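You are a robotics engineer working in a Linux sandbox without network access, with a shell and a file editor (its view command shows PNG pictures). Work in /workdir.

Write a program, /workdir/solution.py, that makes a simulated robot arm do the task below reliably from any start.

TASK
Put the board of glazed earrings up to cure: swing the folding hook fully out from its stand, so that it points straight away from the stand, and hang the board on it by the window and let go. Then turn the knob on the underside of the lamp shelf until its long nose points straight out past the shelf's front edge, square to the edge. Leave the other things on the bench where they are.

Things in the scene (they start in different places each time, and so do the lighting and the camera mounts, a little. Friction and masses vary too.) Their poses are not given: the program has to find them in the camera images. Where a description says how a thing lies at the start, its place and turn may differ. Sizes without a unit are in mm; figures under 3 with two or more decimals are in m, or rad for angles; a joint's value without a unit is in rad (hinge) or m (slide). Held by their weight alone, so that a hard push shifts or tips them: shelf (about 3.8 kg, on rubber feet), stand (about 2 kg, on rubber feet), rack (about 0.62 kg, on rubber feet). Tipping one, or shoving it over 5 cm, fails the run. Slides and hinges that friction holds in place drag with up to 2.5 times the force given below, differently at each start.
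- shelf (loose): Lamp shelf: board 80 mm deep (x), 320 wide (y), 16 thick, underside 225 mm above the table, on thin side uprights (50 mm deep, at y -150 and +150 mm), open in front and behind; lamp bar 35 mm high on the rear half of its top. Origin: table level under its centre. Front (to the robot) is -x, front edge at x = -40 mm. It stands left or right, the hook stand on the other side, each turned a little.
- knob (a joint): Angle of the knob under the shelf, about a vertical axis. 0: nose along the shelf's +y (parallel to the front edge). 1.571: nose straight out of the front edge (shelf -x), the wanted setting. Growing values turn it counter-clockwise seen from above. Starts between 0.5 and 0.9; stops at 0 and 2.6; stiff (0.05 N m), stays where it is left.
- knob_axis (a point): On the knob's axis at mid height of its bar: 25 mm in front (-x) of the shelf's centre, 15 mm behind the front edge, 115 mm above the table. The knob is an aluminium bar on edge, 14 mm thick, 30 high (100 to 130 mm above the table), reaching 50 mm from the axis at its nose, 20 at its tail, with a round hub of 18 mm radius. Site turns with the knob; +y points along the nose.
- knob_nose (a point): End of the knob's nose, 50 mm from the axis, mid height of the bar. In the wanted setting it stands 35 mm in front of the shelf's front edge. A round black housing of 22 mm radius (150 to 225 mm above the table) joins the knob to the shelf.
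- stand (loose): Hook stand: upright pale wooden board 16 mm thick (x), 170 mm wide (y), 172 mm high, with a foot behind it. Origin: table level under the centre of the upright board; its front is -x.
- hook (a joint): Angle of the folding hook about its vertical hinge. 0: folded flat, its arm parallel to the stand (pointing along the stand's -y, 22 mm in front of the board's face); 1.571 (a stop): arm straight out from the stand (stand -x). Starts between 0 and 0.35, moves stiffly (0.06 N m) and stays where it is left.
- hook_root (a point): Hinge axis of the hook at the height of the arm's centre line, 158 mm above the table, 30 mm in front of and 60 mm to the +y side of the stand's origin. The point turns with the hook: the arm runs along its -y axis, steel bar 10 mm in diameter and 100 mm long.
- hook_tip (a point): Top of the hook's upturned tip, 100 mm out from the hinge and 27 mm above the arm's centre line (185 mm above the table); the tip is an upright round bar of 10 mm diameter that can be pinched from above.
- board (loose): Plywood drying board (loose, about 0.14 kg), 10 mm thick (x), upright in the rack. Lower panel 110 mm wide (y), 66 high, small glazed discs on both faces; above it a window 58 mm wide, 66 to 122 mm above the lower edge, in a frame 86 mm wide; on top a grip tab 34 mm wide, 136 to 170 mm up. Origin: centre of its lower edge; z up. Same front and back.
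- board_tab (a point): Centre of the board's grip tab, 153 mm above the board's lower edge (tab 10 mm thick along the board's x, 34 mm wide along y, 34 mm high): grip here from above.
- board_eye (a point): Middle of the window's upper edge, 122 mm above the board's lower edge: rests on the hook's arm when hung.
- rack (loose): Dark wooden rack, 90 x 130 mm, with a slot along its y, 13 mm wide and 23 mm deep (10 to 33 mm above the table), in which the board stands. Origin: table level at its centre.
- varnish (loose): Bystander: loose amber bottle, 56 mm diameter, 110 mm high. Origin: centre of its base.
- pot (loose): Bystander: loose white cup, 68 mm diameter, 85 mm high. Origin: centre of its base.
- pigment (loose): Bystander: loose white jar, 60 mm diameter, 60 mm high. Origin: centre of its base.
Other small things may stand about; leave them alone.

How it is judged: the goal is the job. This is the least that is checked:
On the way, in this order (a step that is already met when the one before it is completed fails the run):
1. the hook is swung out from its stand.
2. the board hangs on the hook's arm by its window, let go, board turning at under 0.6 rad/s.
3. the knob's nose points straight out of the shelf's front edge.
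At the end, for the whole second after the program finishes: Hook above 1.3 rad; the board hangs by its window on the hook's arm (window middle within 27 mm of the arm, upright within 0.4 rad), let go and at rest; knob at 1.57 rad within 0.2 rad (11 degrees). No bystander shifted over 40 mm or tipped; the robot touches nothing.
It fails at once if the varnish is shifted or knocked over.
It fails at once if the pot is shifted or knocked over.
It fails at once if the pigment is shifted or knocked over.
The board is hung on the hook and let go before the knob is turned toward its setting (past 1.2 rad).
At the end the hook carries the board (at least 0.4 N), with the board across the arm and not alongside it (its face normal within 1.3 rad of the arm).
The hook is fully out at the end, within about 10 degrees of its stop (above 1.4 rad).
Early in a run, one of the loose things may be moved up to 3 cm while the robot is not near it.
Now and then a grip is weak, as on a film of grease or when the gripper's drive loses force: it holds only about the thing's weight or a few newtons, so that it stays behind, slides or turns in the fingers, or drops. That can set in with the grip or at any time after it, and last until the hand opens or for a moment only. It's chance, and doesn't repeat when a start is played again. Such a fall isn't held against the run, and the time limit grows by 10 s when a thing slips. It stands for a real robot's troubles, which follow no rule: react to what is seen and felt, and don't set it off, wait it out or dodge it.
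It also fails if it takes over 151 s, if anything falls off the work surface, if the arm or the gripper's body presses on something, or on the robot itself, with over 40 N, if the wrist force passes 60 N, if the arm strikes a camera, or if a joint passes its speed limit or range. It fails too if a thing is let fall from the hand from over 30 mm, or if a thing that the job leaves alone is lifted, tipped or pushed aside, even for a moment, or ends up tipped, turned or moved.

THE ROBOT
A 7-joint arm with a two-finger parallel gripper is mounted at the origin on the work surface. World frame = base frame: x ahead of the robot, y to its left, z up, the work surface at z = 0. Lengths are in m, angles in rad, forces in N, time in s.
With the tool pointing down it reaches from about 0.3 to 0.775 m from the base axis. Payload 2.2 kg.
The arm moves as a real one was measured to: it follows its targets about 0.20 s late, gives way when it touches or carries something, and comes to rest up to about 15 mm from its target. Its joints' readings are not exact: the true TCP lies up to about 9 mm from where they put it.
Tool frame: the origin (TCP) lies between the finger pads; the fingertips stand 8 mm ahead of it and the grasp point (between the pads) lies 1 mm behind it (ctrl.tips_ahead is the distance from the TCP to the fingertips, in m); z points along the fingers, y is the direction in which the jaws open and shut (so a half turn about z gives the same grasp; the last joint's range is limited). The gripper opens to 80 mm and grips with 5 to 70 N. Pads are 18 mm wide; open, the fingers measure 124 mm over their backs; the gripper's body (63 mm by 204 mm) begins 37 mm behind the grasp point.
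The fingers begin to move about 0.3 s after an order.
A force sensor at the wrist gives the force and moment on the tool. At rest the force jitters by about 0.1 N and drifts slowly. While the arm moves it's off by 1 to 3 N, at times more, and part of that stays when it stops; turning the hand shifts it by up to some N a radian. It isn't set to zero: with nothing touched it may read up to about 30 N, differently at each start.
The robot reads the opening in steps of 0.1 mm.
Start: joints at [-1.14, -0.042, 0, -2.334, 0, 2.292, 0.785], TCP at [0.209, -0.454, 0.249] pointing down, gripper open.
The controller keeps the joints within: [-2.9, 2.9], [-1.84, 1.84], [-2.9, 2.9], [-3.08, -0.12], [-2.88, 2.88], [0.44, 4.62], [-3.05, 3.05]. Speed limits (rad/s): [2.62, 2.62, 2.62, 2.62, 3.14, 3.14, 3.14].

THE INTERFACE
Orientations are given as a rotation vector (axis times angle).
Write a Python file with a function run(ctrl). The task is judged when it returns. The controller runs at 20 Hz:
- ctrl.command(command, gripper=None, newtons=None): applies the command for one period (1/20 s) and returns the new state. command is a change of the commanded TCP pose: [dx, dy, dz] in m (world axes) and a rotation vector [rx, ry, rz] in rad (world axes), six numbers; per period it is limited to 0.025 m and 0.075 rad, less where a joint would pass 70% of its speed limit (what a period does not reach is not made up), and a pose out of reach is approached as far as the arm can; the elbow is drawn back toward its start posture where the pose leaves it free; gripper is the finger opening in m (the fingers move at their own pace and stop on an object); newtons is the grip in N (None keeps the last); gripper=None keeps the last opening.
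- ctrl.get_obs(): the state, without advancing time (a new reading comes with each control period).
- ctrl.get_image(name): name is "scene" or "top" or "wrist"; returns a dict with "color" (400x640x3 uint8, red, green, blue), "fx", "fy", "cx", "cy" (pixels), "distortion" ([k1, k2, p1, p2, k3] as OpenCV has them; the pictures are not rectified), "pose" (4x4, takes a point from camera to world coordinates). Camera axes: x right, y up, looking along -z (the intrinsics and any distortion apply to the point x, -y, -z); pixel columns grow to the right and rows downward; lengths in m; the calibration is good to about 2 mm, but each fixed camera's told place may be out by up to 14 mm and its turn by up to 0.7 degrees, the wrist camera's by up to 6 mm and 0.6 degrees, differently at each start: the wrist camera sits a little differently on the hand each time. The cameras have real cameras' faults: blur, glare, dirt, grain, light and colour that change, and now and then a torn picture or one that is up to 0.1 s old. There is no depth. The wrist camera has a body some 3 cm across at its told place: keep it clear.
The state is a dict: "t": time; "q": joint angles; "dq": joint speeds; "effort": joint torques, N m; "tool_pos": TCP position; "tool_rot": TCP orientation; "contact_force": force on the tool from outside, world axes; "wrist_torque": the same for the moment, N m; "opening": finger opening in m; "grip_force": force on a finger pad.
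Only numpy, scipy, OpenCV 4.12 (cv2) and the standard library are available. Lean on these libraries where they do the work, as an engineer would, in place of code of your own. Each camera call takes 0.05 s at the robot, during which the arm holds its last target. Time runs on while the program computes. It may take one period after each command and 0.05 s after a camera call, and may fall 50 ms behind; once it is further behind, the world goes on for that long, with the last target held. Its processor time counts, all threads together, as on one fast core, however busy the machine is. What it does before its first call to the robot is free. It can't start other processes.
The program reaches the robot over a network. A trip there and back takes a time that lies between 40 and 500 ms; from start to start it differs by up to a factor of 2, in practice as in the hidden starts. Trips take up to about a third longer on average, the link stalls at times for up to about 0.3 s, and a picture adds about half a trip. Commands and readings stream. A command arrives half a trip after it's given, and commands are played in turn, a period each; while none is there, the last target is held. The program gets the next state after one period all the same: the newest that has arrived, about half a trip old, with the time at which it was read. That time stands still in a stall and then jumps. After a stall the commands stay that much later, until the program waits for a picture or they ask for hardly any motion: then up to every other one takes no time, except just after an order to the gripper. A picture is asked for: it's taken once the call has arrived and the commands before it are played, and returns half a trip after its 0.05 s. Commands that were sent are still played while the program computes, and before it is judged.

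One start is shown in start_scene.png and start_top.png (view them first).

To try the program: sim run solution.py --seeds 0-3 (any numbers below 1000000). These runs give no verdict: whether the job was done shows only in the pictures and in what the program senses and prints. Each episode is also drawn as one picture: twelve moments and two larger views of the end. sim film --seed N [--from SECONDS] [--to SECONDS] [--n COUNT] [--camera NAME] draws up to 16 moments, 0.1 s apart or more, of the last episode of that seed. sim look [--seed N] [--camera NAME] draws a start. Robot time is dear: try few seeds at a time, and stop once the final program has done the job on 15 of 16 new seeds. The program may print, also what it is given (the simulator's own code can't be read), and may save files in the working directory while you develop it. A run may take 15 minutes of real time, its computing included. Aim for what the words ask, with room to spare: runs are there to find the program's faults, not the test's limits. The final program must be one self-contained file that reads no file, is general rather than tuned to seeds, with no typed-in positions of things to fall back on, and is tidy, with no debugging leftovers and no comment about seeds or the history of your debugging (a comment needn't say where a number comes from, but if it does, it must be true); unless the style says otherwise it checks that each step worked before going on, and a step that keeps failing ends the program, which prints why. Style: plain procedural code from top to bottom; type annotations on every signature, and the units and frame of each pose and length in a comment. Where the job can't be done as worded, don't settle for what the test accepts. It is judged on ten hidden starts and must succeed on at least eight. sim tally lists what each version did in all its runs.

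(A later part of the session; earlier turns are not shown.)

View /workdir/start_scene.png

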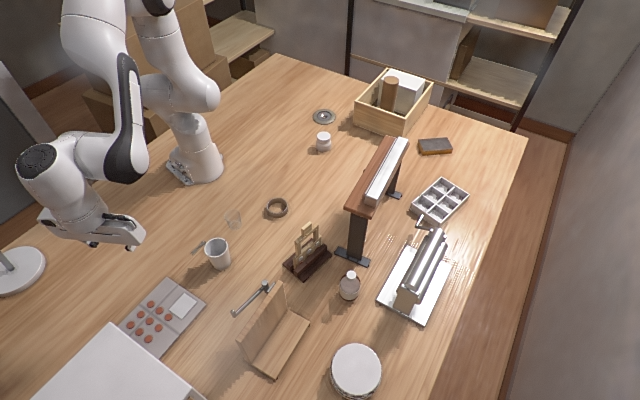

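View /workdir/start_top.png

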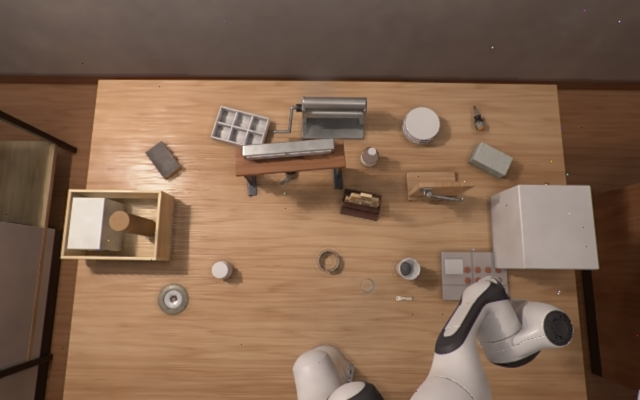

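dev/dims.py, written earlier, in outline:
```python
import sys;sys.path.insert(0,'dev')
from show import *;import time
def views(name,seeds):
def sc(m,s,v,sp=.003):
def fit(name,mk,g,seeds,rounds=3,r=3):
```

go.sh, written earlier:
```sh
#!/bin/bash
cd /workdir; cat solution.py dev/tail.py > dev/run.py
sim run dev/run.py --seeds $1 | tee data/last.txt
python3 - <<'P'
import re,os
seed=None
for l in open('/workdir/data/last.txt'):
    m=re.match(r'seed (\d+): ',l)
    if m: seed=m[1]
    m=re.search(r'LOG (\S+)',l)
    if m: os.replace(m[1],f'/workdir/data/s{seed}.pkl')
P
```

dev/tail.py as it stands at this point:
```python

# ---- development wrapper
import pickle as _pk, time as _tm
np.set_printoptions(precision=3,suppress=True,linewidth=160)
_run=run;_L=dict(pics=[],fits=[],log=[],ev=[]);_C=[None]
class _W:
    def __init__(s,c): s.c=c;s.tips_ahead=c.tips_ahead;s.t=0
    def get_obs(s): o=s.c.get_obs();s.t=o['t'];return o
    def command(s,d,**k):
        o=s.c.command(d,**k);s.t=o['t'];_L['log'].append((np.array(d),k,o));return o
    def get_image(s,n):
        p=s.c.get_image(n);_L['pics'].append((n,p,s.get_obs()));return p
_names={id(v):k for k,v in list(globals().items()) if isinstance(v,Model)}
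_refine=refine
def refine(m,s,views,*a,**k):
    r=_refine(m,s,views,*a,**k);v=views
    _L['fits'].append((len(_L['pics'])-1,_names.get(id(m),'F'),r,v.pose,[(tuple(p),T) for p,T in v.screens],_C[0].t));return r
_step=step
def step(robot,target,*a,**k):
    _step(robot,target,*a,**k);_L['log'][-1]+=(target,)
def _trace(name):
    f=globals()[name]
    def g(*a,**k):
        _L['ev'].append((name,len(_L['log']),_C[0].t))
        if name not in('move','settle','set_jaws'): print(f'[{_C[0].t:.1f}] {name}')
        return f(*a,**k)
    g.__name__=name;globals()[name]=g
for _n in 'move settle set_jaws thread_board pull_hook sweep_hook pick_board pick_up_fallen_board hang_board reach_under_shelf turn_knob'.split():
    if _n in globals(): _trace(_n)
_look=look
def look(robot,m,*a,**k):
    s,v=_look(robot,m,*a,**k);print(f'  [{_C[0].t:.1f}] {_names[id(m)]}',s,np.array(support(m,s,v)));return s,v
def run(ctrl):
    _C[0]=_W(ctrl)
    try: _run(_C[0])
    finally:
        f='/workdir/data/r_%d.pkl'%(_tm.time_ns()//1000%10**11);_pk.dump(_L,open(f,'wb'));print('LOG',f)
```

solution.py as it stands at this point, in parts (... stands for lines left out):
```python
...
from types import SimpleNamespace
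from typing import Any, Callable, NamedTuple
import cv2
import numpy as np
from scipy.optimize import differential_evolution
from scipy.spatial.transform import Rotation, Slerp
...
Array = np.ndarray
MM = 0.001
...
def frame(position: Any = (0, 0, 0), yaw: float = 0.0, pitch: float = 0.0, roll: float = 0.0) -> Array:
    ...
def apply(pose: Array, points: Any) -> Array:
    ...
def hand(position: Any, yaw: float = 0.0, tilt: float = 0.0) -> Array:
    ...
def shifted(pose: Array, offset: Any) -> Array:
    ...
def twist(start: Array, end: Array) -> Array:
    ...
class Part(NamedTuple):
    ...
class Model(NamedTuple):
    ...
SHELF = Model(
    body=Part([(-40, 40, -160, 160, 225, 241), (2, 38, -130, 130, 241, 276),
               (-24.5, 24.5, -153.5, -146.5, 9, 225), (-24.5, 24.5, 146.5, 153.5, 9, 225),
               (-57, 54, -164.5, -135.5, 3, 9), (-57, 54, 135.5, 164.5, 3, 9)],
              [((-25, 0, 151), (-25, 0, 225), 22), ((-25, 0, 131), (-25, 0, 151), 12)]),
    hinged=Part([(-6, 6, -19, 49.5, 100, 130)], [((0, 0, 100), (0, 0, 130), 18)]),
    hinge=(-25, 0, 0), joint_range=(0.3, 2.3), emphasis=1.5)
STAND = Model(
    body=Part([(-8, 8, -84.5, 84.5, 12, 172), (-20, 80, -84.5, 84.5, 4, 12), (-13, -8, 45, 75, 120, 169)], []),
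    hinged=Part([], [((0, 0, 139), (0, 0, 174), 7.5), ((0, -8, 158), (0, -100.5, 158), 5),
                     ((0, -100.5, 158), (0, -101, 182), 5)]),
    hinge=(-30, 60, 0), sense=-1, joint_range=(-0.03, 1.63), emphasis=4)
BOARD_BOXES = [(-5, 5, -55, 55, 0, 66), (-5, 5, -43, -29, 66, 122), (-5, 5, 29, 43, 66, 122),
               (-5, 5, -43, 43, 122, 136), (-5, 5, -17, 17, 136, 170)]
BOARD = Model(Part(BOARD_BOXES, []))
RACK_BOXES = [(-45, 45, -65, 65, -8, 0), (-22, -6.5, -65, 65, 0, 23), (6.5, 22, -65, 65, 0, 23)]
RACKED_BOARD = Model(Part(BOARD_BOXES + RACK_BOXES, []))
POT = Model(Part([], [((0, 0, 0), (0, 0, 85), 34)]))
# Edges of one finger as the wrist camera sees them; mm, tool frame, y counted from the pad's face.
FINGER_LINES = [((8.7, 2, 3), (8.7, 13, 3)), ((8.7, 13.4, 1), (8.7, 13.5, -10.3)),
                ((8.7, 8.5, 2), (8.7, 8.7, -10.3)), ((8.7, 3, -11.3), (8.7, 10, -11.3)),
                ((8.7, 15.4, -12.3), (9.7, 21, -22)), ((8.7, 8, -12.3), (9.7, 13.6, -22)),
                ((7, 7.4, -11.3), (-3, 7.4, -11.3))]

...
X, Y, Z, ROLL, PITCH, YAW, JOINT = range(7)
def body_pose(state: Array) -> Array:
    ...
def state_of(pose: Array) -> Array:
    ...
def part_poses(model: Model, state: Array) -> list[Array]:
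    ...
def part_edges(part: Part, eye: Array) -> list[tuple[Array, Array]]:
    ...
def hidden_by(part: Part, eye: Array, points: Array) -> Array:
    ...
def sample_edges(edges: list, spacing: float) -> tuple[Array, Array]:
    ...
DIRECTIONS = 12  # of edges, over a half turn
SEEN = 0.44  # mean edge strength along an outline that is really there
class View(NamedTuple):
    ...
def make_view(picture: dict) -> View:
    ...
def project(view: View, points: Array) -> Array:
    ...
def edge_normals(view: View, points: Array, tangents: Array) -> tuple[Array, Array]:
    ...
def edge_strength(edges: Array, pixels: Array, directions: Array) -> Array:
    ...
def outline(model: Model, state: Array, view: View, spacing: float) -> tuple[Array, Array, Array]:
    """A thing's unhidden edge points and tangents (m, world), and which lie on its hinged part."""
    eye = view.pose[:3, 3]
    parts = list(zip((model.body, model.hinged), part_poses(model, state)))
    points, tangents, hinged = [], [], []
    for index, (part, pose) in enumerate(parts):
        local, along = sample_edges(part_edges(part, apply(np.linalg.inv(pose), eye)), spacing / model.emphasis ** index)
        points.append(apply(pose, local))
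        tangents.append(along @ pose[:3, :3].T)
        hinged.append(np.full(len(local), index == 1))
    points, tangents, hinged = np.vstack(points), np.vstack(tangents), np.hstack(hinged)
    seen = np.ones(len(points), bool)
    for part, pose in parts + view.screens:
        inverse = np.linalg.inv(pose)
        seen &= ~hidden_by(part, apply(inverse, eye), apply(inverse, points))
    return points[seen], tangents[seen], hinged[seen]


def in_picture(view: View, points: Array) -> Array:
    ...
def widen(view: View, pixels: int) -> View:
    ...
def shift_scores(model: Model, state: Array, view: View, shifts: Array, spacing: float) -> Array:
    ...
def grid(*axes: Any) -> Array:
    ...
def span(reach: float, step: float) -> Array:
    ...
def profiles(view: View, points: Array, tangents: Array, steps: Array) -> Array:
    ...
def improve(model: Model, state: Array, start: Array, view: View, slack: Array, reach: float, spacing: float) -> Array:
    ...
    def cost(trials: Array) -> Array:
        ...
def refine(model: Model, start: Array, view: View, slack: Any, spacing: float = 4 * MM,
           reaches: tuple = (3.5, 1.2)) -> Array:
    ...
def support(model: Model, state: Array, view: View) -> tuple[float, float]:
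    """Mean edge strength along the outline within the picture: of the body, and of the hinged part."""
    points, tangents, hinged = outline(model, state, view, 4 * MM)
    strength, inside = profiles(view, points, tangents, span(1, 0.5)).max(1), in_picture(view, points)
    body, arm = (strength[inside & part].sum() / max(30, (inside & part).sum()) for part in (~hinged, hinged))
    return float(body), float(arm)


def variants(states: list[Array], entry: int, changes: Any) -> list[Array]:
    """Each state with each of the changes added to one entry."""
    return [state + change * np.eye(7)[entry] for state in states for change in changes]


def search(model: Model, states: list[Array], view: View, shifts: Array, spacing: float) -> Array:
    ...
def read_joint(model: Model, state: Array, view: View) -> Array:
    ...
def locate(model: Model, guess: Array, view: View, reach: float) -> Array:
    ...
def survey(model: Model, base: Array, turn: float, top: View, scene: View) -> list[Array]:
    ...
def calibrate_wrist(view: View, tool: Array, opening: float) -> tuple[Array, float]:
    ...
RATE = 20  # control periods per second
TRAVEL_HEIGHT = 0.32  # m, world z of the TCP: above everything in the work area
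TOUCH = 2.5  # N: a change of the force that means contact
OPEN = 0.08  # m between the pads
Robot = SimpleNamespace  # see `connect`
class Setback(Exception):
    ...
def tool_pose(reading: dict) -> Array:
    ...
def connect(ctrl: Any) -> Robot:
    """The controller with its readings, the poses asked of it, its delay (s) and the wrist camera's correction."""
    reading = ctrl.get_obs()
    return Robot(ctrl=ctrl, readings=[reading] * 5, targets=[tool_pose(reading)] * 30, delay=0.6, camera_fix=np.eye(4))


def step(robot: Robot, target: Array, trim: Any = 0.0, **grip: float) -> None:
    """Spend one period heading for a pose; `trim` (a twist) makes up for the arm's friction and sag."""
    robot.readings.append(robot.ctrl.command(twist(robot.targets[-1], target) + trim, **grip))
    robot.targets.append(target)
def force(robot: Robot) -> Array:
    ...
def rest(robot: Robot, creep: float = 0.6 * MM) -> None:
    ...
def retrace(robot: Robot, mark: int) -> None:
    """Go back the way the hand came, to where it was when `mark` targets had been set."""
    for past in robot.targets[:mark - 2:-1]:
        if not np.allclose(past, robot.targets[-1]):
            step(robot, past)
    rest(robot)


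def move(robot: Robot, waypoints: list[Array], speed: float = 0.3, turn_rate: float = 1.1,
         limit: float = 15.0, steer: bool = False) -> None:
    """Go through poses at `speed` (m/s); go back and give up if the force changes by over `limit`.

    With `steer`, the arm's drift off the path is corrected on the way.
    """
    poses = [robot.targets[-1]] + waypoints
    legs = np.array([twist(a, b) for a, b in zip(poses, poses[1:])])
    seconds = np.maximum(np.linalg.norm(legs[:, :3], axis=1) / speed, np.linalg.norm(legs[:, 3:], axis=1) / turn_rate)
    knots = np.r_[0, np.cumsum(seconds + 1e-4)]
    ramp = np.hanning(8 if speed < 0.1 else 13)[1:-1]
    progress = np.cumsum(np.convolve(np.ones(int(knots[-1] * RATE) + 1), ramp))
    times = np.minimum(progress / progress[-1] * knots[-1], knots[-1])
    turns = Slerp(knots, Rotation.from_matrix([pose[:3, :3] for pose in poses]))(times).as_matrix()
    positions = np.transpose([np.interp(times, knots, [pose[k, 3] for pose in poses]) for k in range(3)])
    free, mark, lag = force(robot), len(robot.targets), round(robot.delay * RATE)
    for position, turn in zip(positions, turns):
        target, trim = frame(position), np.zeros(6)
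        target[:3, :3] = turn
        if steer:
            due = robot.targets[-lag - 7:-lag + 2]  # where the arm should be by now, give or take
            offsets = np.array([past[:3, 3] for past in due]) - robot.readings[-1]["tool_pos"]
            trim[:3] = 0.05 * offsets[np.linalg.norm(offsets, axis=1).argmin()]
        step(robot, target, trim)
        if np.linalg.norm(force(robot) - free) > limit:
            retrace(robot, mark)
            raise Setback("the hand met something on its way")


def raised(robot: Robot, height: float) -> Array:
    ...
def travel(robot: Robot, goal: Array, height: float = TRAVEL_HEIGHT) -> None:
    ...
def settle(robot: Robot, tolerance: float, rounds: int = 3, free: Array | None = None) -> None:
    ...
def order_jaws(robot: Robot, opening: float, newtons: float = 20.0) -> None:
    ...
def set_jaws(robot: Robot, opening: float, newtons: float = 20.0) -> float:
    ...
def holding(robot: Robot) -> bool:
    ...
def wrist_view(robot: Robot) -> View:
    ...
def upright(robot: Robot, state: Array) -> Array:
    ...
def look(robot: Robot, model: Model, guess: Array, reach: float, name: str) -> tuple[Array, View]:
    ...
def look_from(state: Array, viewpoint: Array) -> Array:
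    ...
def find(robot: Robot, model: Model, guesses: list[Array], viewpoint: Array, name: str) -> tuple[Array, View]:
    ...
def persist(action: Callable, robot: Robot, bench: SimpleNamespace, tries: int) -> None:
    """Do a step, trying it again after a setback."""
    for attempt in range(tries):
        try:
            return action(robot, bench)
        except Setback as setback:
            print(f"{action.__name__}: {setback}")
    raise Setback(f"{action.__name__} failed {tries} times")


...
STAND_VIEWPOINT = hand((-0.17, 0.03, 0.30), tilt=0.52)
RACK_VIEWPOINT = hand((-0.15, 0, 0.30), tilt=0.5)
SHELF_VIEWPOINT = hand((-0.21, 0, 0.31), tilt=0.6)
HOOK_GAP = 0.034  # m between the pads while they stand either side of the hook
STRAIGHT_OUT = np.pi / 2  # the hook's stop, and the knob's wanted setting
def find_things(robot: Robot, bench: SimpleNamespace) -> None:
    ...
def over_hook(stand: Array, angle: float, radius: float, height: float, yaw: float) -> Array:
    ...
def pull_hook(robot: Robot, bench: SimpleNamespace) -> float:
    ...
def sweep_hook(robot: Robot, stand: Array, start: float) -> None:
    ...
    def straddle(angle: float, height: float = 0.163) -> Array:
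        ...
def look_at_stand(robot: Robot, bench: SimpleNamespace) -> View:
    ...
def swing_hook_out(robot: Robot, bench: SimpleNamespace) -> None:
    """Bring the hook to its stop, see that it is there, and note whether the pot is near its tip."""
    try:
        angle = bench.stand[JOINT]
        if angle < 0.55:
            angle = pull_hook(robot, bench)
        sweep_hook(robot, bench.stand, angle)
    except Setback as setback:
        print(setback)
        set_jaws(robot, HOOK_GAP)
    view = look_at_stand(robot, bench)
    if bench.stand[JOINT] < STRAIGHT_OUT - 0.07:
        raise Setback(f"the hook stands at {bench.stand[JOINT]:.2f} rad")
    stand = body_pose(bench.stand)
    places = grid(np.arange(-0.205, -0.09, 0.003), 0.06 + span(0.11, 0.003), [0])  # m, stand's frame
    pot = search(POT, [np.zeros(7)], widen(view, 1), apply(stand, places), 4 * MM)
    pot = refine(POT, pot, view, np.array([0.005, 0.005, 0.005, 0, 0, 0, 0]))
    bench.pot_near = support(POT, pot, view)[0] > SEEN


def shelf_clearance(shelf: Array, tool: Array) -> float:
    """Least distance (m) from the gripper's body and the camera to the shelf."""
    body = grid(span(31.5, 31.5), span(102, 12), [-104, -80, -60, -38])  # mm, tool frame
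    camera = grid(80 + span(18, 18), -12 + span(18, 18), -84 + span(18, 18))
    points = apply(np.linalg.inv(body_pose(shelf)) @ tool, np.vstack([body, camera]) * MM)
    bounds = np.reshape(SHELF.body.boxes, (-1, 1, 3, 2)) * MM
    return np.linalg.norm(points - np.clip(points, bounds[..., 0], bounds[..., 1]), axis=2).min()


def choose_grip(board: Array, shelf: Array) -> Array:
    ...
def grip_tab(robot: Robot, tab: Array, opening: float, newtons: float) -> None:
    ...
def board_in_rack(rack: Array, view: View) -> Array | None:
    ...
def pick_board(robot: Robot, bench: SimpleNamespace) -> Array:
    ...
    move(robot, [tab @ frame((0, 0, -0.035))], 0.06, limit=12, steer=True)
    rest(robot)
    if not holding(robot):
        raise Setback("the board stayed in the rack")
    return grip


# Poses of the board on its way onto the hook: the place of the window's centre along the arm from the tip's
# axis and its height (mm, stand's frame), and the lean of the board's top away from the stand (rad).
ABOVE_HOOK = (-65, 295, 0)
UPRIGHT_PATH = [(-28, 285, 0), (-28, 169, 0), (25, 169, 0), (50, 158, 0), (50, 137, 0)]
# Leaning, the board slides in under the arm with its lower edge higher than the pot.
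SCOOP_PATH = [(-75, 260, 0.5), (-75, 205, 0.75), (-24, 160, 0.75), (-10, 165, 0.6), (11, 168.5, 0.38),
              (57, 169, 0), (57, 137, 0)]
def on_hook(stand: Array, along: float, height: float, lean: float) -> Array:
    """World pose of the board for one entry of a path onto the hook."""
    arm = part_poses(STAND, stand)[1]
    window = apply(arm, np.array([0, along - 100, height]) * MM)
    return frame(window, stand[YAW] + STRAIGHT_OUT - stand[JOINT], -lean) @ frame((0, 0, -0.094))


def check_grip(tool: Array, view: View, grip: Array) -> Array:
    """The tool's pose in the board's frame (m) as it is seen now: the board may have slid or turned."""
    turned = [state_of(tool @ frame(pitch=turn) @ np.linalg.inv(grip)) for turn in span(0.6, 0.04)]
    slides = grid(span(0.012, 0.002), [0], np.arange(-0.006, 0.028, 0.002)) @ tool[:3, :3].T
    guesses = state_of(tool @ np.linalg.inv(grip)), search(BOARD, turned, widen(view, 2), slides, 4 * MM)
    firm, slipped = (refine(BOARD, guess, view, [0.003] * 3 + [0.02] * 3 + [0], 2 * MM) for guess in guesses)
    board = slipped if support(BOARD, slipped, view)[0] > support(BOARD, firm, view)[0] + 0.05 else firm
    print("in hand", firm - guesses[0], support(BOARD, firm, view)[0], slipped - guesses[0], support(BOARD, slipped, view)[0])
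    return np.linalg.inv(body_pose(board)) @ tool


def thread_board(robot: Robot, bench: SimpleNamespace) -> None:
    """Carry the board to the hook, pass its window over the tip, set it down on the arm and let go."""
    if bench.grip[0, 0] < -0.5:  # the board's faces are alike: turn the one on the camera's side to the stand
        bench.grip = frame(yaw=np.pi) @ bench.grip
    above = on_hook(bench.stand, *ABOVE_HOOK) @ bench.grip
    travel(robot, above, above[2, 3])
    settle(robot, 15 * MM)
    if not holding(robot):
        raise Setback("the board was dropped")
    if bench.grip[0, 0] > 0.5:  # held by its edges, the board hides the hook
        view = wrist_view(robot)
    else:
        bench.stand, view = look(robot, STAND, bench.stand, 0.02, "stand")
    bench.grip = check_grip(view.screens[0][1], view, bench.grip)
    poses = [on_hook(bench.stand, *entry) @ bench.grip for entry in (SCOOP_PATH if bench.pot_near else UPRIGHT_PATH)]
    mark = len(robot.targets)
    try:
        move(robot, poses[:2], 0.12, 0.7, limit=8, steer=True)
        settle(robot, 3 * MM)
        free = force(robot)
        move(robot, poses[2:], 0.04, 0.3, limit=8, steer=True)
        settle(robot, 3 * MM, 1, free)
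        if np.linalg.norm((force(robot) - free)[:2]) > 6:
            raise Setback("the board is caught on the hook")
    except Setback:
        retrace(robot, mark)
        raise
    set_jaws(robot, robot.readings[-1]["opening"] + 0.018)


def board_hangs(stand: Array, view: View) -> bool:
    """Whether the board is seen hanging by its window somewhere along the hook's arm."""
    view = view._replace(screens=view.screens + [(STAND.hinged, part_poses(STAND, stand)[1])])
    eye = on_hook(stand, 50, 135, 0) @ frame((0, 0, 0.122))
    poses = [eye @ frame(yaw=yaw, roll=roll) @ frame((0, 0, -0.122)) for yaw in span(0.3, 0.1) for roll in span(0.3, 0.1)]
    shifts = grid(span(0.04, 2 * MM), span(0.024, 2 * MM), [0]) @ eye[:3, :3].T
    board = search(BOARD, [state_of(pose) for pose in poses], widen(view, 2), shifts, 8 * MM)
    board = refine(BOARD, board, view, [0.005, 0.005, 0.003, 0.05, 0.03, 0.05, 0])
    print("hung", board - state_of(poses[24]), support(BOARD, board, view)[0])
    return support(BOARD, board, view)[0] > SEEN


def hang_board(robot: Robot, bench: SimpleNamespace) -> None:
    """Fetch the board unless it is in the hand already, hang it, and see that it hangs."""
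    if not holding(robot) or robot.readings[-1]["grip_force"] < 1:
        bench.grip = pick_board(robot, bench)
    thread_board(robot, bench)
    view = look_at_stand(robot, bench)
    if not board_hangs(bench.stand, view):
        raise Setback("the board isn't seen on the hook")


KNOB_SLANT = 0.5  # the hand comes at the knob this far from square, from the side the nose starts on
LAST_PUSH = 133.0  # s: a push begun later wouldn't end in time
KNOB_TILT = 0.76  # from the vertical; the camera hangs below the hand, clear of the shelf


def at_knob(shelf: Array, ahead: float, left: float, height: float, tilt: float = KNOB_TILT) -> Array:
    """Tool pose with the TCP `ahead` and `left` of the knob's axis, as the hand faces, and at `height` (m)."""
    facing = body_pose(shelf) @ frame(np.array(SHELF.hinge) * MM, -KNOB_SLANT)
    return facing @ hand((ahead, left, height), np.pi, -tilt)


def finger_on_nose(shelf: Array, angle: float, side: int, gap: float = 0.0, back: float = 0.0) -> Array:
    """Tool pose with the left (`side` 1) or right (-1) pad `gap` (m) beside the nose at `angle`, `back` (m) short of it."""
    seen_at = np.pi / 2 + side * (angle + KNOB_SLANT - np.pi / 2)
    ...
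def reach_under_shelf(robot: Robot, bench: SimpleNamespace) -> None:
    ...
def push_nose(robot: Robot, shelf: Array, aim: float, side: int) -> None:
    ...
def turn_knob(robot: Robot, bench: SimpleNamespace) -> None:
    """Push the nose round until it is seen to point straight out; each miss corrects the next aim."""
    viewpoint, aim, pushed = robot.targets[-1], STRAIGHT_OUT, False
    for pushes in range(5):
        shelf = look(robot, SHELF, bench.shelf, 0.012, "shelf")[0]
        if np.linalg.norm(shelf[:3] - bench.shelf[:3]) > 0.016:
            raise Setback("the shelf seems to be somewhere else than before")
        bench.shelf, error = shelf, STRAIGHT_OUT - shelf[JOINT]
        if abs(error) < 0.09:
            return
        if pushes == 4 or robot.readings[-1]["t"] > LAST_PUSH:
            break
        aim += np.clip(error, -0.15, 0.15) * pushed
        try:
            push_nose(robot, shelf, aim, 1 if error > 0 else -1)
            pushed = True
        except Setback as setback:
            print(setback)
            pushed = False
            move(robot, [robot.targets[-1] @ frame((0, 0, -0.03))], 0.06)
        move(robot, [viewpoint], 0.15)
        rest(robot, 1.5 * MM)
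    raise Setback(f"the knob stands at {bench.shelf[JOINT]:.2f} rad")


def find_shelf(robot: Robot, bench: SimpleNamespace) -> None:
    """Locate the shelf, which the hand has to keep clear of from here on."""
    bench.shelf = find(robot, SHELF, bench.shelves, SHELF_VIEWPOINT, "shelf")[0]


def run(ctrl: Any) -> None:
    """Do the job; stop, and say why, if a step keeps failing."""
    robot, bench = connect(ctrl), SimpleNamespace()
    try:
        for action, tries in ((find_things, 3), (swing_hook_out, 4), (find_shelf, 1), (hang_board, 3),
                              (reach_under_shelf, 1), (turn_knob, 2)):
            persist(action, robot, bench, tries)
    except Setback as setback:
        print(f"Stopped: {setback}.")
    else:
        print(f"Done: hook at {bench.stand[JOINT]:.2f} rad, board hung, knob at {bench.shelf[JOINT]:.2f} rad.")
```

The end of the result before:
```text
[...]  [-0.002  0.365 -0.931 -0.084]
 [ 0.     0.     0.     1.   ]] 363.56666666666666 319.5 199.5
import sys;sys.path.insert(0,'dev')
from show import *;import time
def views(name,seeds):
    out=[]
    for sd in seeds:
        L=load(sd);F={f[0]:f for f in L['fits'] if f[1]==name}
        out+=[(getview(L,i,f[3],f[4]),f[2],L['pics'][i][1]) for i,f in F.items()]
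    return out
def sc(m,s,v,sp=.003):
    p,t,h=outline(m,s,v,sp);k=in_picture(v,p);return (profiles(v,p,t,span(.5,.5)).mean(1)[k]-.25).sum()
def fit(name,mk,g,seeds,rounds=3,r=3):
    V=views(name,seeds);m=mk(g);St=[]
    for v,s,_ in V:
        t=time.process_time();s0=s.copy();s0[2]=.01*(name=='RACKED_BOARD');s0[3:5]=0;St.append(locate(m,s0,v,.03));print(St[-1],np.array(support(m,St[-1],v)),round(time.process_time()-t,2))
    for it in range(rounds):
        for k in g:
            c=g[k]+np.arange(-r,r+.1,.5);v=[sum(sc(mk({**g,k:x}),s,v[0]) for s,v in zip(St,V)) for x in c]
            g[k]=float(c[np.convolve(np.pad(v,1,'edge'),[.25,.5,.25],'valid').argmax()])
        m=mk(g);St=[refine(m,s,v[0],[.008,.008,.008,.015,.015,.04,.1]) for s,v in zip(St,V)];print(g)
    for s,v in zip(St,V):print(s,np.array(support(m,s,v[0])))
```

```bash
cd /workdir && cat > dev/ed.py <<'E'
import re
s=open('solution.py').read()
def rep(a,b):
    global s
    assert s.count(a)==1,(s.count(a),a)
    s=s.replace(a,b)
def between(a,b,new):
    global s
    i=s.index(a);j=s.index(b,i);s=s[:i]+new+s[j:]

rep('''POT = Model(''','''# The board on its face: origin on the table under its middle, the tab toward +x.
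LYING_BOARD = Model(Part([(z0 - 85, z1 - 85, y0, y1, 1, 11) for _, _, y0, y1, z0, z1 in BOARD_BOXES], []))
HOOK_ROOM = Part([(-9, 9, -110, 9, 149, 190)], [])  # a box round the hook, in its frame
POT = Model(''')
rep('''        local, along = sample_edges(part_edges(part, apply(np.linalg.inv(pose), eye)), spacing / model.emphasis ** index)
''','''        edges = part_edges(part, apply(np.linalg.inv(pose), eye))
        local, along = sample_edges(edges, spacing / model.emphasis ** index)
''')
rep('''def variants(''','''def evidence(model: Model, state: Array, view: View) -> float:
    """Edge strength above chance, summed over the outline's pixels: a thing seen edge-on has little."""
    points, tangents, _ = outline(model, state, view, MM)
    once = np.unique(np.round(project(view, points) / 3), axis=0, return_index=True)[1]
    once = once[in_picture(view, points[once])]
    return float((profiles(view, points[once], tangents[once], span(1, 0.5)).max(1) - 0.3).sum()) if len(once) else 0.0


def variants(''')
rep('''    return Robot(ctrl=ctrl, readings=[reading] * 5, targets=[tool_pose(reading)] * 30, delay=0.6, camera_fix=np.eye(4))
''','''    return Robot(
        ctrl=ctrl, readings=[reading] * 5,
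        targets=[tool_pose(reading)] * 30,  # the poses asked of the tool, one for each period
        delay=0.6,  # s from a command until the readings show it
        camera_fix=np.eye(4),  # correction of the wrist camera's told pose; m, tool frame
        grip=None)  # while the board is carried, the tool's pose in its frame (m)
''')
rep('''"""The controller with its readings, the poses asked of it, its delay (s) and the wrist camera's correction."""''','''"""The controller, and what is known about the arm."""''')
rep('''        step(robot, target, trim)
        if np.linalg.norm(force(robot) - free) > limit:''','''        step(robot, target, trim)
        if robot.grip is not None and not holding(robot):
            raise Setback("the board slid out of the fingers")
        if np.linalg.norm(force(robot) - free) > limit:''')
rep('''    for past in robot.targets[:mark - 2:-1]:
        if not np.allclose''','''    for past in robot.targets[:mark - 2:-1]:
        if not np.allclose''')
rep("    for attempt in range(tries):","    for _ in range(tries):")
rep('''    stand = body_pose(bench.stand)
    places =''','''    stand, hook = part_poses(STAND, bench.stand)
    view = view._replace(screens=view.screens + [(HOOK_ROOM, hook)])
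    places =''')

between('def shelf_clearance','# Poses of the board on its way','''def find_shelf(robot: Robot, bench: SimpleNamespace) -> None:
    """Locate the shelf, which the hand has to keep clear of from here on."""
    bench.shelf = find(robot, SHELF, bench.shelves, SHELF_VIEWPOINT, "shelf")[0]


def clearance(tool: Array, part: Part, pose: Array) -> float:
    """Least distance (m) from the gripper's body and the camera to the boxes of a part at `pose`."""
    body = grid(span(31.5, 31.5), span(102, 12), [-104, -80, -60, -38])  # mm, tool frame
    camera = grid(80 + span(18, 18), -12 + span(18, 18), -84 + span(18, 18))
    points = apply(np.linalg.inv(pose) @ tool, np.vstack([body, camera]) * MM)
    bounds = np.reshape(part.boxes, (-1, 1, 3, 2)) * MM
    return np.linalg.norm(points - np.clip(points, bounds[..., 0], bounds[..., 1]), axis=2).min()


def choose_grip(board: Array, shelf: Array) -> Array:
    """Tool pose on the tab in the board's frame (m): across its faces, or its edges if the shelf is in the way."""
    grips = [hand((0, 0, 0.148), yaw) for yaw in (np.pi / 2, -np.pi / 2, 0.0, np.pi)]
    room = [min(clearance(shifted(body_pose(board) @ grip, (0, 0, rise)), SHELF.body, body_pose(shelf))
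                for rise in (0, 0.03, 0.06)) for grip in grips]
    return grips[int(np.argmax(np.minimum(room, 0.025) - [0, 0.002, 0.012, 0.013]))]


def board_in_rack(rack: Array, view: View) -> Array:
    """State of the board, which may lean or sit anywhere along the slot."""
    view = view._replace(screens=view.screens + [(Part(RACK_BOXES, []), body_pose(rack))])
    along_slot = np.outer(span(0.03, 2 * MM), body_pose(rack)[:3, 1])
    board = search(BOARD, variants([rack], PITCH, span(0.16, 0.016)), widen(view, 1), along_slot, 4 * MM)
    board = refine(BOARD, board, view, [0.002, 0.002, 0.003, 0.01, 0.03, 0.02, 0])
    if support(BOARD, board, view)[0] < SEEN:
        raise Setback("the board isn't seen in the rack")
    return board


def pick_from_rack(robot: Robot, bench: SimpleNamespace, board: Array) -> None:
    """Come down on the tab of the board at the state `board`, grip it, and lift it out of the slot."""
    grip = choose_grip(board, bench.shelf)
    tab = body_pose(board) @ grip
    order_jaws(robot, 0.06 if abs(grip[0, 0]) > 0.5 else 0.04)
    travel(robot, shifted(tab, (0, 0, TRAVEL_HEIGHT - tab[2, 3])), 0.0)
    move(robot, [shifted(tab, (0, 0, 0.045))], 0.2, limit=10)
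    settle(robot, 6 * MM)
    free = force(robot)
    move(robot, [tab], 0.06, limit=8, steer=True)
    settle(robot, 2.5 * MM, free=free)
    set_jaws(robot, 0.0, 50)
    if not holding(robot):
        raise Setback("the tab isn't between the fingers")
    robot.grip = np.linalg.inv(body_pose(board)) @ tool_pose(robot.readings[-1])
    move(robot, [tab @ frame((0, 0, -0.035))], 0.06, limit=12, steer=True)
    rest(robot)


def board_on_table(robot: Robot, spot: Array) -> Array:
    """State of the lying board, which fell from over `spot` (m, world)."""
    bearing = np.arctan2(spot[Y], spot[X])
    travel(robot, frame((spot[X], spot[Y], 0), bearing) @ hand((-0.06, 0, 0.36), tilt=0.25))
    settle(robot, 20 * MM)
    view = wrist_view(robot)
    wide, shifts = widen(view, 2), grid(span(0.18, 6 * MM), span(0.18, 6 * MM), [0])
    turned = variants([np.r_[spot[:2], np.zeros(5)]], YAW, span(np.pi, 0.1))
    guesses = [search(LYING_BOARD, turned[k:k + 8], wide, shifts, 10 * MM) for k in range(0, len(turned), 8)]
    fits = [refine(LYING_BOARD, guess, view, [0.006, 0.006, 0.008, 0.1, 0.1, 0.05, 0]) for guess in guesses]
    board = max(fits, key=lambda fit: evidence(LYING_BOARD, fit, view))
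    if support(LYING_BOARD, board, view)[0] < SEEN:
        raise Setback("the board isn't seen lying on the table")
    return board


def pick_from_table(robot: Robot, bench: SimpleNamespace, board: Array) -> None:
    """Pinch the lying board lightly by its tab's edges, and raise it so that it swings upright between the pads."""
    def over_tab(height: float) -> Array:  # m, from the board's middle plane; the camera faces the board
        return hand(apply(body_pose(board), (0.072, 0, 0.006)) + (0, 0, height), board[YAW] + np.pi)

    stand, hook = part_poses(STAND, bench.stand)
    for obstacle in ((SHELF.body, body_pose(bench.shelf)), (STAND.body, stand), (HOOK_ROOM, hook)):
        if min(clearance(over_tab(height), *obstacle) for height in np.arange(0, 0.25, 0.02)) < 0.008:
            raise Setback("the board lies where the hand can't get at it")
    order_jaws(robot, 0.06)
    travel(robot, over_tab(TRAVEL_HEIGHT), 0.0)
    move(robot, [over_tab(0.13)], 0.2, limit=10)
    settle(robot, 15 * MM)
    view = wrist_view(robot)
    board = refine(LYING_BOARD, board, view, [0.01, 0.01, 0.008, 0.05, 0.05, 0.04, 0], reaches=(14, 5, 2))
    move(robot, [over_tab(0.025)], 0.15, limit=7, steer=True)
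    settle(robot, 3 * MM)
    free = force(robot)
    for height in np.arange(0.025, -0.02, -0.0007):  # feel for the table
        step(robot, over_tab(height))
        if force(robot)[Z] - free[Z] > 1.5 * TOUCH:
            break
    move(robot, [shifted(robot.targets[-1], (0, 0, robot.readings[-1]["tool_pos"][Z] - robot.targets[-1][2, 3]))], 0.06)
    if not 0.03 < set_jaws(robot, 0.0, 5) < 0.04:
        raise Setback("the tab isn't between the fingers")
    robot.grip = hand((0, 0, 0.158), tilt=-0.3)
    low = robot.targets[-1]
    arc = [low @ frame((0.155 * (1 - np.cos(angle)), 0, -0.155 * np.sin(angle))) for angle in np.linspace(0, 1.3, 8)]
    move(robot, arc + [shifted(arc[-1], (0, 0, 0.05))], 0.12, limit=10)
    rest(robot)
    order_jaws(robot, 0.0, 50)


def fetch_board(robot: Robot, bench: SimpleNamespace) -> None:
    """Take the board from the rack or, if it has fallen and isn't there, from the table."""
    order_jaws(robot, OPEN)
    if bench.lost_at is None or np.linalg.norm(bench.lost_at[:2] - bench.racks[0][:2]) < 0.03:
        try:
            rack, view = find(robot, RACKED_BOARD, bench.racks, RACK_VIEWPOINT, "rack")
            board = board_in_rack(rack, view)
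        except Setback:
            if bench.lost_at is None:
                raise
        else:
            bench.racks = [rack]
            return pick_from_rack(robot, bench, board)
    pick_from_table(robot, bench, board_on_table(robot, bench.lost_at))


''')
between('def check_grip','def board_hangs','''def check_grip(tool: Array, view: View, grip: Array) -> Array:
    """The tool's pose in the board's frame (m) as it is seen now: the board may have slid or turned."""
    turned = [state_of(tool @ frame(pitch=turn) @ np.linalg.inv(grip)) for turn in span(0.6, 0.04)]
    slides = grid(span(0.012, 0.002), [0], np.arange(-0.006, 0.028, 0.002)) @ tool[:3, :3].T
    wide = widen(view, 2)
    guesses = [search(BOARD, turned[k:k + 4], wide, slides, 4 * MM) for k in range(0, len(turned), 4)]
    best = max(guesses, key=lambda guess: evidence(BOARD, guess, wide))
    firm, slipped = (refine(BOARD, guess, view, [0.003] * 3 + [0.02] * 3 + [0], 2 * MM)
                     for guess in (state_of(tool @ np.linalg.inv(grip)), best))
    board = slipped if evidence(BOARD, slipped, view) > 1.15 * evidence(BOARD, firm, view) else firm
    return np.linalg.inv(body_pose(board)) @ tool


def thread_board(robot: Robot, bench: SimpleNamespace) -> None:
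    """Carry the board to the hook, pass its window over the tip and set it down on the arm."""
    if robot.grip[0, 0] < -0.5:  # the board's faces are alike: turn the one on the camera's side to the stand
        robot.grip = frame(yaw=np.pi) @ robot.grip
    above = on_hook(bench.stand, *ABOVE_HOOK) @ robot.grip
    travel(robot, above, above[2, 3])
    settle(robot, 15 * MM)
    if robot.grip[0, 0] > 0.5:  # held by its edges, the board hides the hook
        view = wrist_view(robot)
    else:
        bench.stand, view = look(robot, STAND, bench.stand, 0.02, "stand")
    robot.grip = check_grip(view.screens[0][1], view, robot.grip)
    poses = [on_hook(bench.stand, *entry) @ robot.grip for entry in (SCOOP_PATH if bench.pot_near else UPRIGHT_PATH)]
    mark = len(robot.targets)
    try:
        move(robot, poses[:2], 0.12, 0.7, limit=8, steer=True)
        settle(robot, 3 * MM)
        free = force(robot)
        move(robot, poses[2:], 0.04, 0.3, limit=8, steer=True)
        settle(robot, 3 * MM, 1, free)
        if np.linalg.norm((force(robot) - free)[:2]) > 6:
            raise Setback("the board is caught on the hook")
    except Setback:
        if holding(robot):
            retrace(robot, mark)
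        raise


''')
rep('''    poses = [eye @ frame(yaw=yaw, roll=roll) @ frame((0, 0, -0.122)) for yaw in span(0.3, 0.1) for roll in span(0.3, 0.1)]
''','''    poses = [eye @ frame(yaw=yaw, roll=roll) @ frame((0, 0, -0.122)) for yaw, roll in grid(*[span(0.3, 0.1)] * 2)]
''')
rep('''    print("hung", board - state_of(poses[24]), support(BOARD, board, view)[0])
''','')
between('def hang_board','KNOB_SLANT','''def hang_board(robot: Robot, bench: SimpleNamespace) -> None:
    """Fetch the board unless it is in the hand already, hang it, let go, and see that it hangs."""
    try:
        if robot.grip is None:
            fetch_board(robot, bench)
        thread_board(robot, bench)
    except Setback as setback:
        if robot.grip is None or holding(robot):
            raise
        print(setback)
    held = next(reading for reading in reversed(robot.readings) if reading["opening"] > 7 * MM)
    bench.lost_at, robot.grip = held["tool_pos"], None
    set_jaws(robot, held["opening"] + 0.018)
    over_hook_arm = np.linalg.norm(bench.lost_at - on_hook(bench.stand, 40, 260, 0)[:3, 3]) < 0.075
    if not (over_hook_arm and board_hangs(bench, look_at_stand(robot, bench))):
        raise Setback("the board doesn't hang on the hook")


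''')
rep('def board_hangs(stand: Array, view: View) -> bool:\n    """Whether the board is seen hanging by its window somewhere along the hook\'s arm."""\n',
    'def board_hangs(robot: Robot, bench: SimpleNamespace) -> bool:\n    """Whether the board is seen hanging by its window somewhere along the hook\'s arm."""\n    view, stand = look_at_stand(robot, bench), bench.stand\n')
rep('board_hangs(bench, look_at_stand(robot, bench))','board_hangs(robot, bench)')
rep('''def find_shelf(robot: Robot, bench: SimpleNamespace) -> None:
    """Locate the shelf, which the hand has to keep clear of from here on."""
    bench.shelf = find(robot, SHELF, bench.shelves, SHELF_VIEWPOINT, "shelf")[0]


def run(''','def run(')
rep("connect(ctrl), SimpleNamespace()","connect(ctrl), SimpleNamespace(lost_at=None)")
rep('''pushes == 4 or robot.readings[-1]["t"] > LAST_PUSH''','''pushes == 4 or (pushed and robot.readings[-1]["t"] > LAST_PUSH)''')
rep("# s: a push begun later wouldn't end in time","# s: a correction begun later wouldn't end in time")
open('solution.py','w').write(s)
E
python3 dev/ed.py && cat > dev/t11.py <<'E'
import sys;sys.path.insert(0,'dev')
from dims import *
rng=np.random.default_rng(0)
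for sd in (1,3,5,6,7,8,15):
    L=load(sd)
    for v,s,p in views('BOARD',[sd]):
        op=v.screens[0][0].boxes[0][3]
        if op<-30: continue
        T=v.screens[0][1];g0=hand((0,0,.148),np.pi/2 if op>-10 else 0)
        t=time.process_time();g=check_grip(T,v,g0);t=time.process_time()-t
        print(sd,round(op),twist(g0,g),round(t,2),round(evidence(BOARD,state_of(T@np.linalg.inv(g)),v)))
        for k in range(4):
            g1=g@frame((rng.uniform(-.005,.005),0,rng.uniform(0,.018)))@frame(pitch=rng.uniform(-.5,.5))
            print('    ',twist(g,check_grip(T,v,g1)))
E
python3 dev/t11.py
```

```text
1 -4 [ 0.    -0.002 -0.002  0.005  0.015  0.006] 0.24 90
     [-0.     0.     0.    -0.002 -0.     0.   ]
     [-0.    -0.    -0.     0.002  0.    -0.   ]
     [ 0.    -0.    -0.     0.004  0.001 -0.001]
     [ 0.    -0.    -0.     0.004  0.001 -0.001]
3 -4 [-0.    -0.002 -0.     0.015 -0.001  0.005] 0.22 94
     [-0.     0.     0.    -0.001 -0.001  0.001]
     [ 0.001 -0.002 -0.006  0.037  0.012  0.009]
     [-0.     0.     0.001 -0.008 -0.002  0.   ]
     [ 0.     0.     0.    -0.002 -0.001  0.001]
5 -4 [-0.001 -0.     0.002 -0.009  0.007  0.008] 0.23 77
     [ 0.    -0.002 -0.     0.022 -0.    -0.001]
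     [ 0.    -0.002 -0.     0.024  0.001 -0.001]
     [ 0.    -0.    -0.     0.008 -0.    -0.   ]
     [-0.     0.     0.    -0.    -0.001 -0.   ]
6 -4 [ 0.     0.003 -0.     0.012  0.021  0.005] 0.23 82
     [-0.     0.     0.002  0.    -0.     0.001]
     [ 0.    -0.001  0.005  0.015  0.005  0.002]
     [-0.     0.    -0.002 -0.104 -0.009 -0.014]
     [ 0.    -0.001  0.004  0.032  0.006  0.001]
7 -4 [-0.     0.006  0.002  0.011  0.014  0.001] 0.24 86
     [ 0.    -0.001 -0.003  0.014  0.002 -0.001]
     [ 0.    -0.001 -0.002  0.012  0.001  0.   ]
     [-0.     0.    -0.001 -0.047 -0.002 -0.007]
     [ 0.    -0.001 -0.002  0.011  0.001 -0.   ]
8 -4 [0.    0.005 0.002 0.008 0.007 0.007] 0.23 87
     [ 0.    -0.001 -0.002  0.022  0.006  0.001]
     [ 0.    -0.001 -0.001  0.019  0.005  0.002]
     [ 0.    -0.001 -0.003  0.023  0.006  0.   ]
     [ 0.    -0.001 -0.002  0.021  0.005  0.002]
15 -16 [ 0.001 -0.     0.     0.001 -0.02  -0.001] 0.29 123
     [-0.    -0.     0.     0.001 -0.001  0.002]
     [-0.    -0.    -0.     0.003 -0.002  0.001]
     [-0.    -0.    -0.     0.002 -0.002  0.001]
     [-0.    -0.    -0.     0.002 -0.002  0.003]
```

```bash
cd /workdir && python3 - <<'E'
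s=open('solution.py').read()
def rep(a,b):
    global s
    assert s.count(a)==1,(s.count(a),a)
    s=s.replace(a,b)
rep('''    view, stand = look_at_stand(robot, bench), bench.stand
''','''    if bench.lost_at is None or np.linalg.norm(bench.lost_at - on_hook(bench.stand, 40, 260, 0)[:3, 3]) > 0.075:
        return False  # it didn't leave the hand over the arm
    view = look_at_stand(robot, bench)
    stand = bench.stand
''')
rep('''    over_hook_arm = np.linalg.norm(bench.lost_at - on_hook(bench.stand, 40, 260, 0)[:3, 3]) < 0.075
    if not (over_hook_arm and board_hangs(robot, bench)):''','''    if not board_hangs(robot, bench):''')
rep('''        if robot.grip is None:
            fetch_board(robot, bench)
''','''        if robot.grip is None:
            if board_hangs(robot, bench):  # the last look may have been wrong
                return
            fetch_board(robot, bench)
''')
rep("bench.lost_at","bench.lost_at") if False else None
s=s.replace('lost_at','left_hand_at')
open('solution.py','w').write(s)
t=open('dev/tail.py').read()
t=t.replace('pick_board pick_up_fallen_board','fetch_board pick_from_rack pick_from_table board_on_table')
open('dev/tail.py','w').write(t)
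open('dev/drop.py','w').write('''
# ---- development only: let go of the board in transit, to try the recovery
_D=dict(n=None,done=False);_step2=step
def step(robot,target,*a,**k):
    if 'gripper' in k and _D['n'] is not None and _D['n']>DROP_AT: _D['done']=True
    if not _D['done'] and robot.grip is not None and robot.targets[-1][2,3]>.21 and _D['n'] is None: _D['n']=0
    if _D['n'] is not None and not _D['done']:
        _D['n']+=1
        if _D['n']==DROP_AT: k=dict(gripper=robot.readings[-1]['opening']+.012);_D['op']=robot.readings[-1]['opening'];print('forced drop')
    _step2(robot,target,*a,**k)
    if 'op' in _D and not _D['done'] and robot.readings[-1]['opening']>_D['op']+.001: robot.readings[-1]=dict(robot.readings[-1],opening=0.0)
''')
g=open('dev/go.sh').read().replace('> dev/run.py\n','> dev/run.py\n[ -n "$2" ] && (echo "DROP_AT=$2"; cat dev/drop.py) >> dev/run.py\n')
open('dev/go.sh','w').write(g)
E
dev/go.sh 100,101 14
```

```text
seed 100: ran (67.76 s, 7.28 s of it while the program computed)
  peaks (forces smoothed over 0.04 s; joint_speed as a share of its limit): {'wrist_N': 5.85, 'joint_speed': 0.48}
  printed:
      [9.6] STAND [0.577 0.331 0.002 0.    0.    0.156 0.264] [0.638 0.692]
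    [9.6] pull_hook
      [14.4] STAND [0.58  0.331 0.005 0.    0.    0.158 0.265] [0.673 0.705]
    [22.4] sweep_hook
      [35.6] STAND [0.576 0.332 0.001 0.    0.    0.158 1.568] [0.624 0.727]
      [40.5] SHELF [ 0.592 -0.301  0.002  0.     0.    -0.377  0.733] [0.67  0.582]
    [40.5] hang_board
    [40.5] fetch_board
      [44.7] RACKED_BOARD [ 0.504  0.013  0.012  0.     0.    -0.312  0.007] [0.578 0.   ]
    [44.7] pick_from_rack
    [56.3] thread_board
    forced drop
    the board slid out of the fingers
    hang_board: the board doesn't hang on the hook
    [58.5] hang_board
    [58.5] fetch_board
    [58.5] board_on_table
    hang_board: the board isn't seen lying on the table
    [62.0] hang_board
    [62.0] fetch_board
    [62.9] board_on_table
    hang_board: the board isn't seen lying on the table
    Stopped: hang_board failed 3 times.
    LOG /workdir/data/r_25612783231.pkl
seed 101: ran (98.06 s, 8.07 s of it while the program computed)
  peaks (forces smoothed over 0.04 s; joint_speed as a share of its limit): {'wrist_N': 11.1, 'joint_speed': 0.53}
  printed:
      [8.0] STAND [ 0.546 -0.236  0.002  0.     0.    -0.069  0.225] [0.584 0.703]
    [8.0] pull_hook
      [11.5] STAND [ 0.523 -0.232  0.004  0.     0.    -0.054  0.229] [0.645 0.722]
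      [15.5] STAND [ 0.523 -0.232  0.005  0.     0.    -0.061  0.221] [0.6  0.72]
    [24.5] sweep_hook
      [38.0] STAND [ 0.523 -0.234  0.002  0.     0.    -0.067  1.57 ] [0.574 0.733]
      [42.8] SHELF [ 0.658  0.312  0.001  0.     0.    -0.101  0.676] [0.63  0.602]
    [42.8] hang_board
    [42.8] fetch_board
      [47.1] RACKED_BOARD [ 0.58   0.019  0.013  0.     0.     0.167 -0.017] [0.624 0.   ]
    [47.1] pick_from_rack
    [58.6] thread_board
    forced drop
    the board slid out of the fingers
    hang_board: the board doesn't hang on the hook
    [60.8] hang_board
    [60.8] fetch_board
    [60.8] board_on_table
    [64.3] pick_from_table
    hang_board: the tab isn't between the fingers
    [77.6] hang_board
    [77.6] fetch_board
    [77.6] board_on_table
    [82.0] pick_from_table
    hang_board: the tab isn't between the fingers
    Stopped: hang_board failed 3 times.
    LOG /workdir/data/r_25662299022.pkl
seed 100 drawn, picture: /workdir/pics/film_44_100.png
seed 101 drawn, picture: /workdir/pics/film_44_101.png
2 run
```

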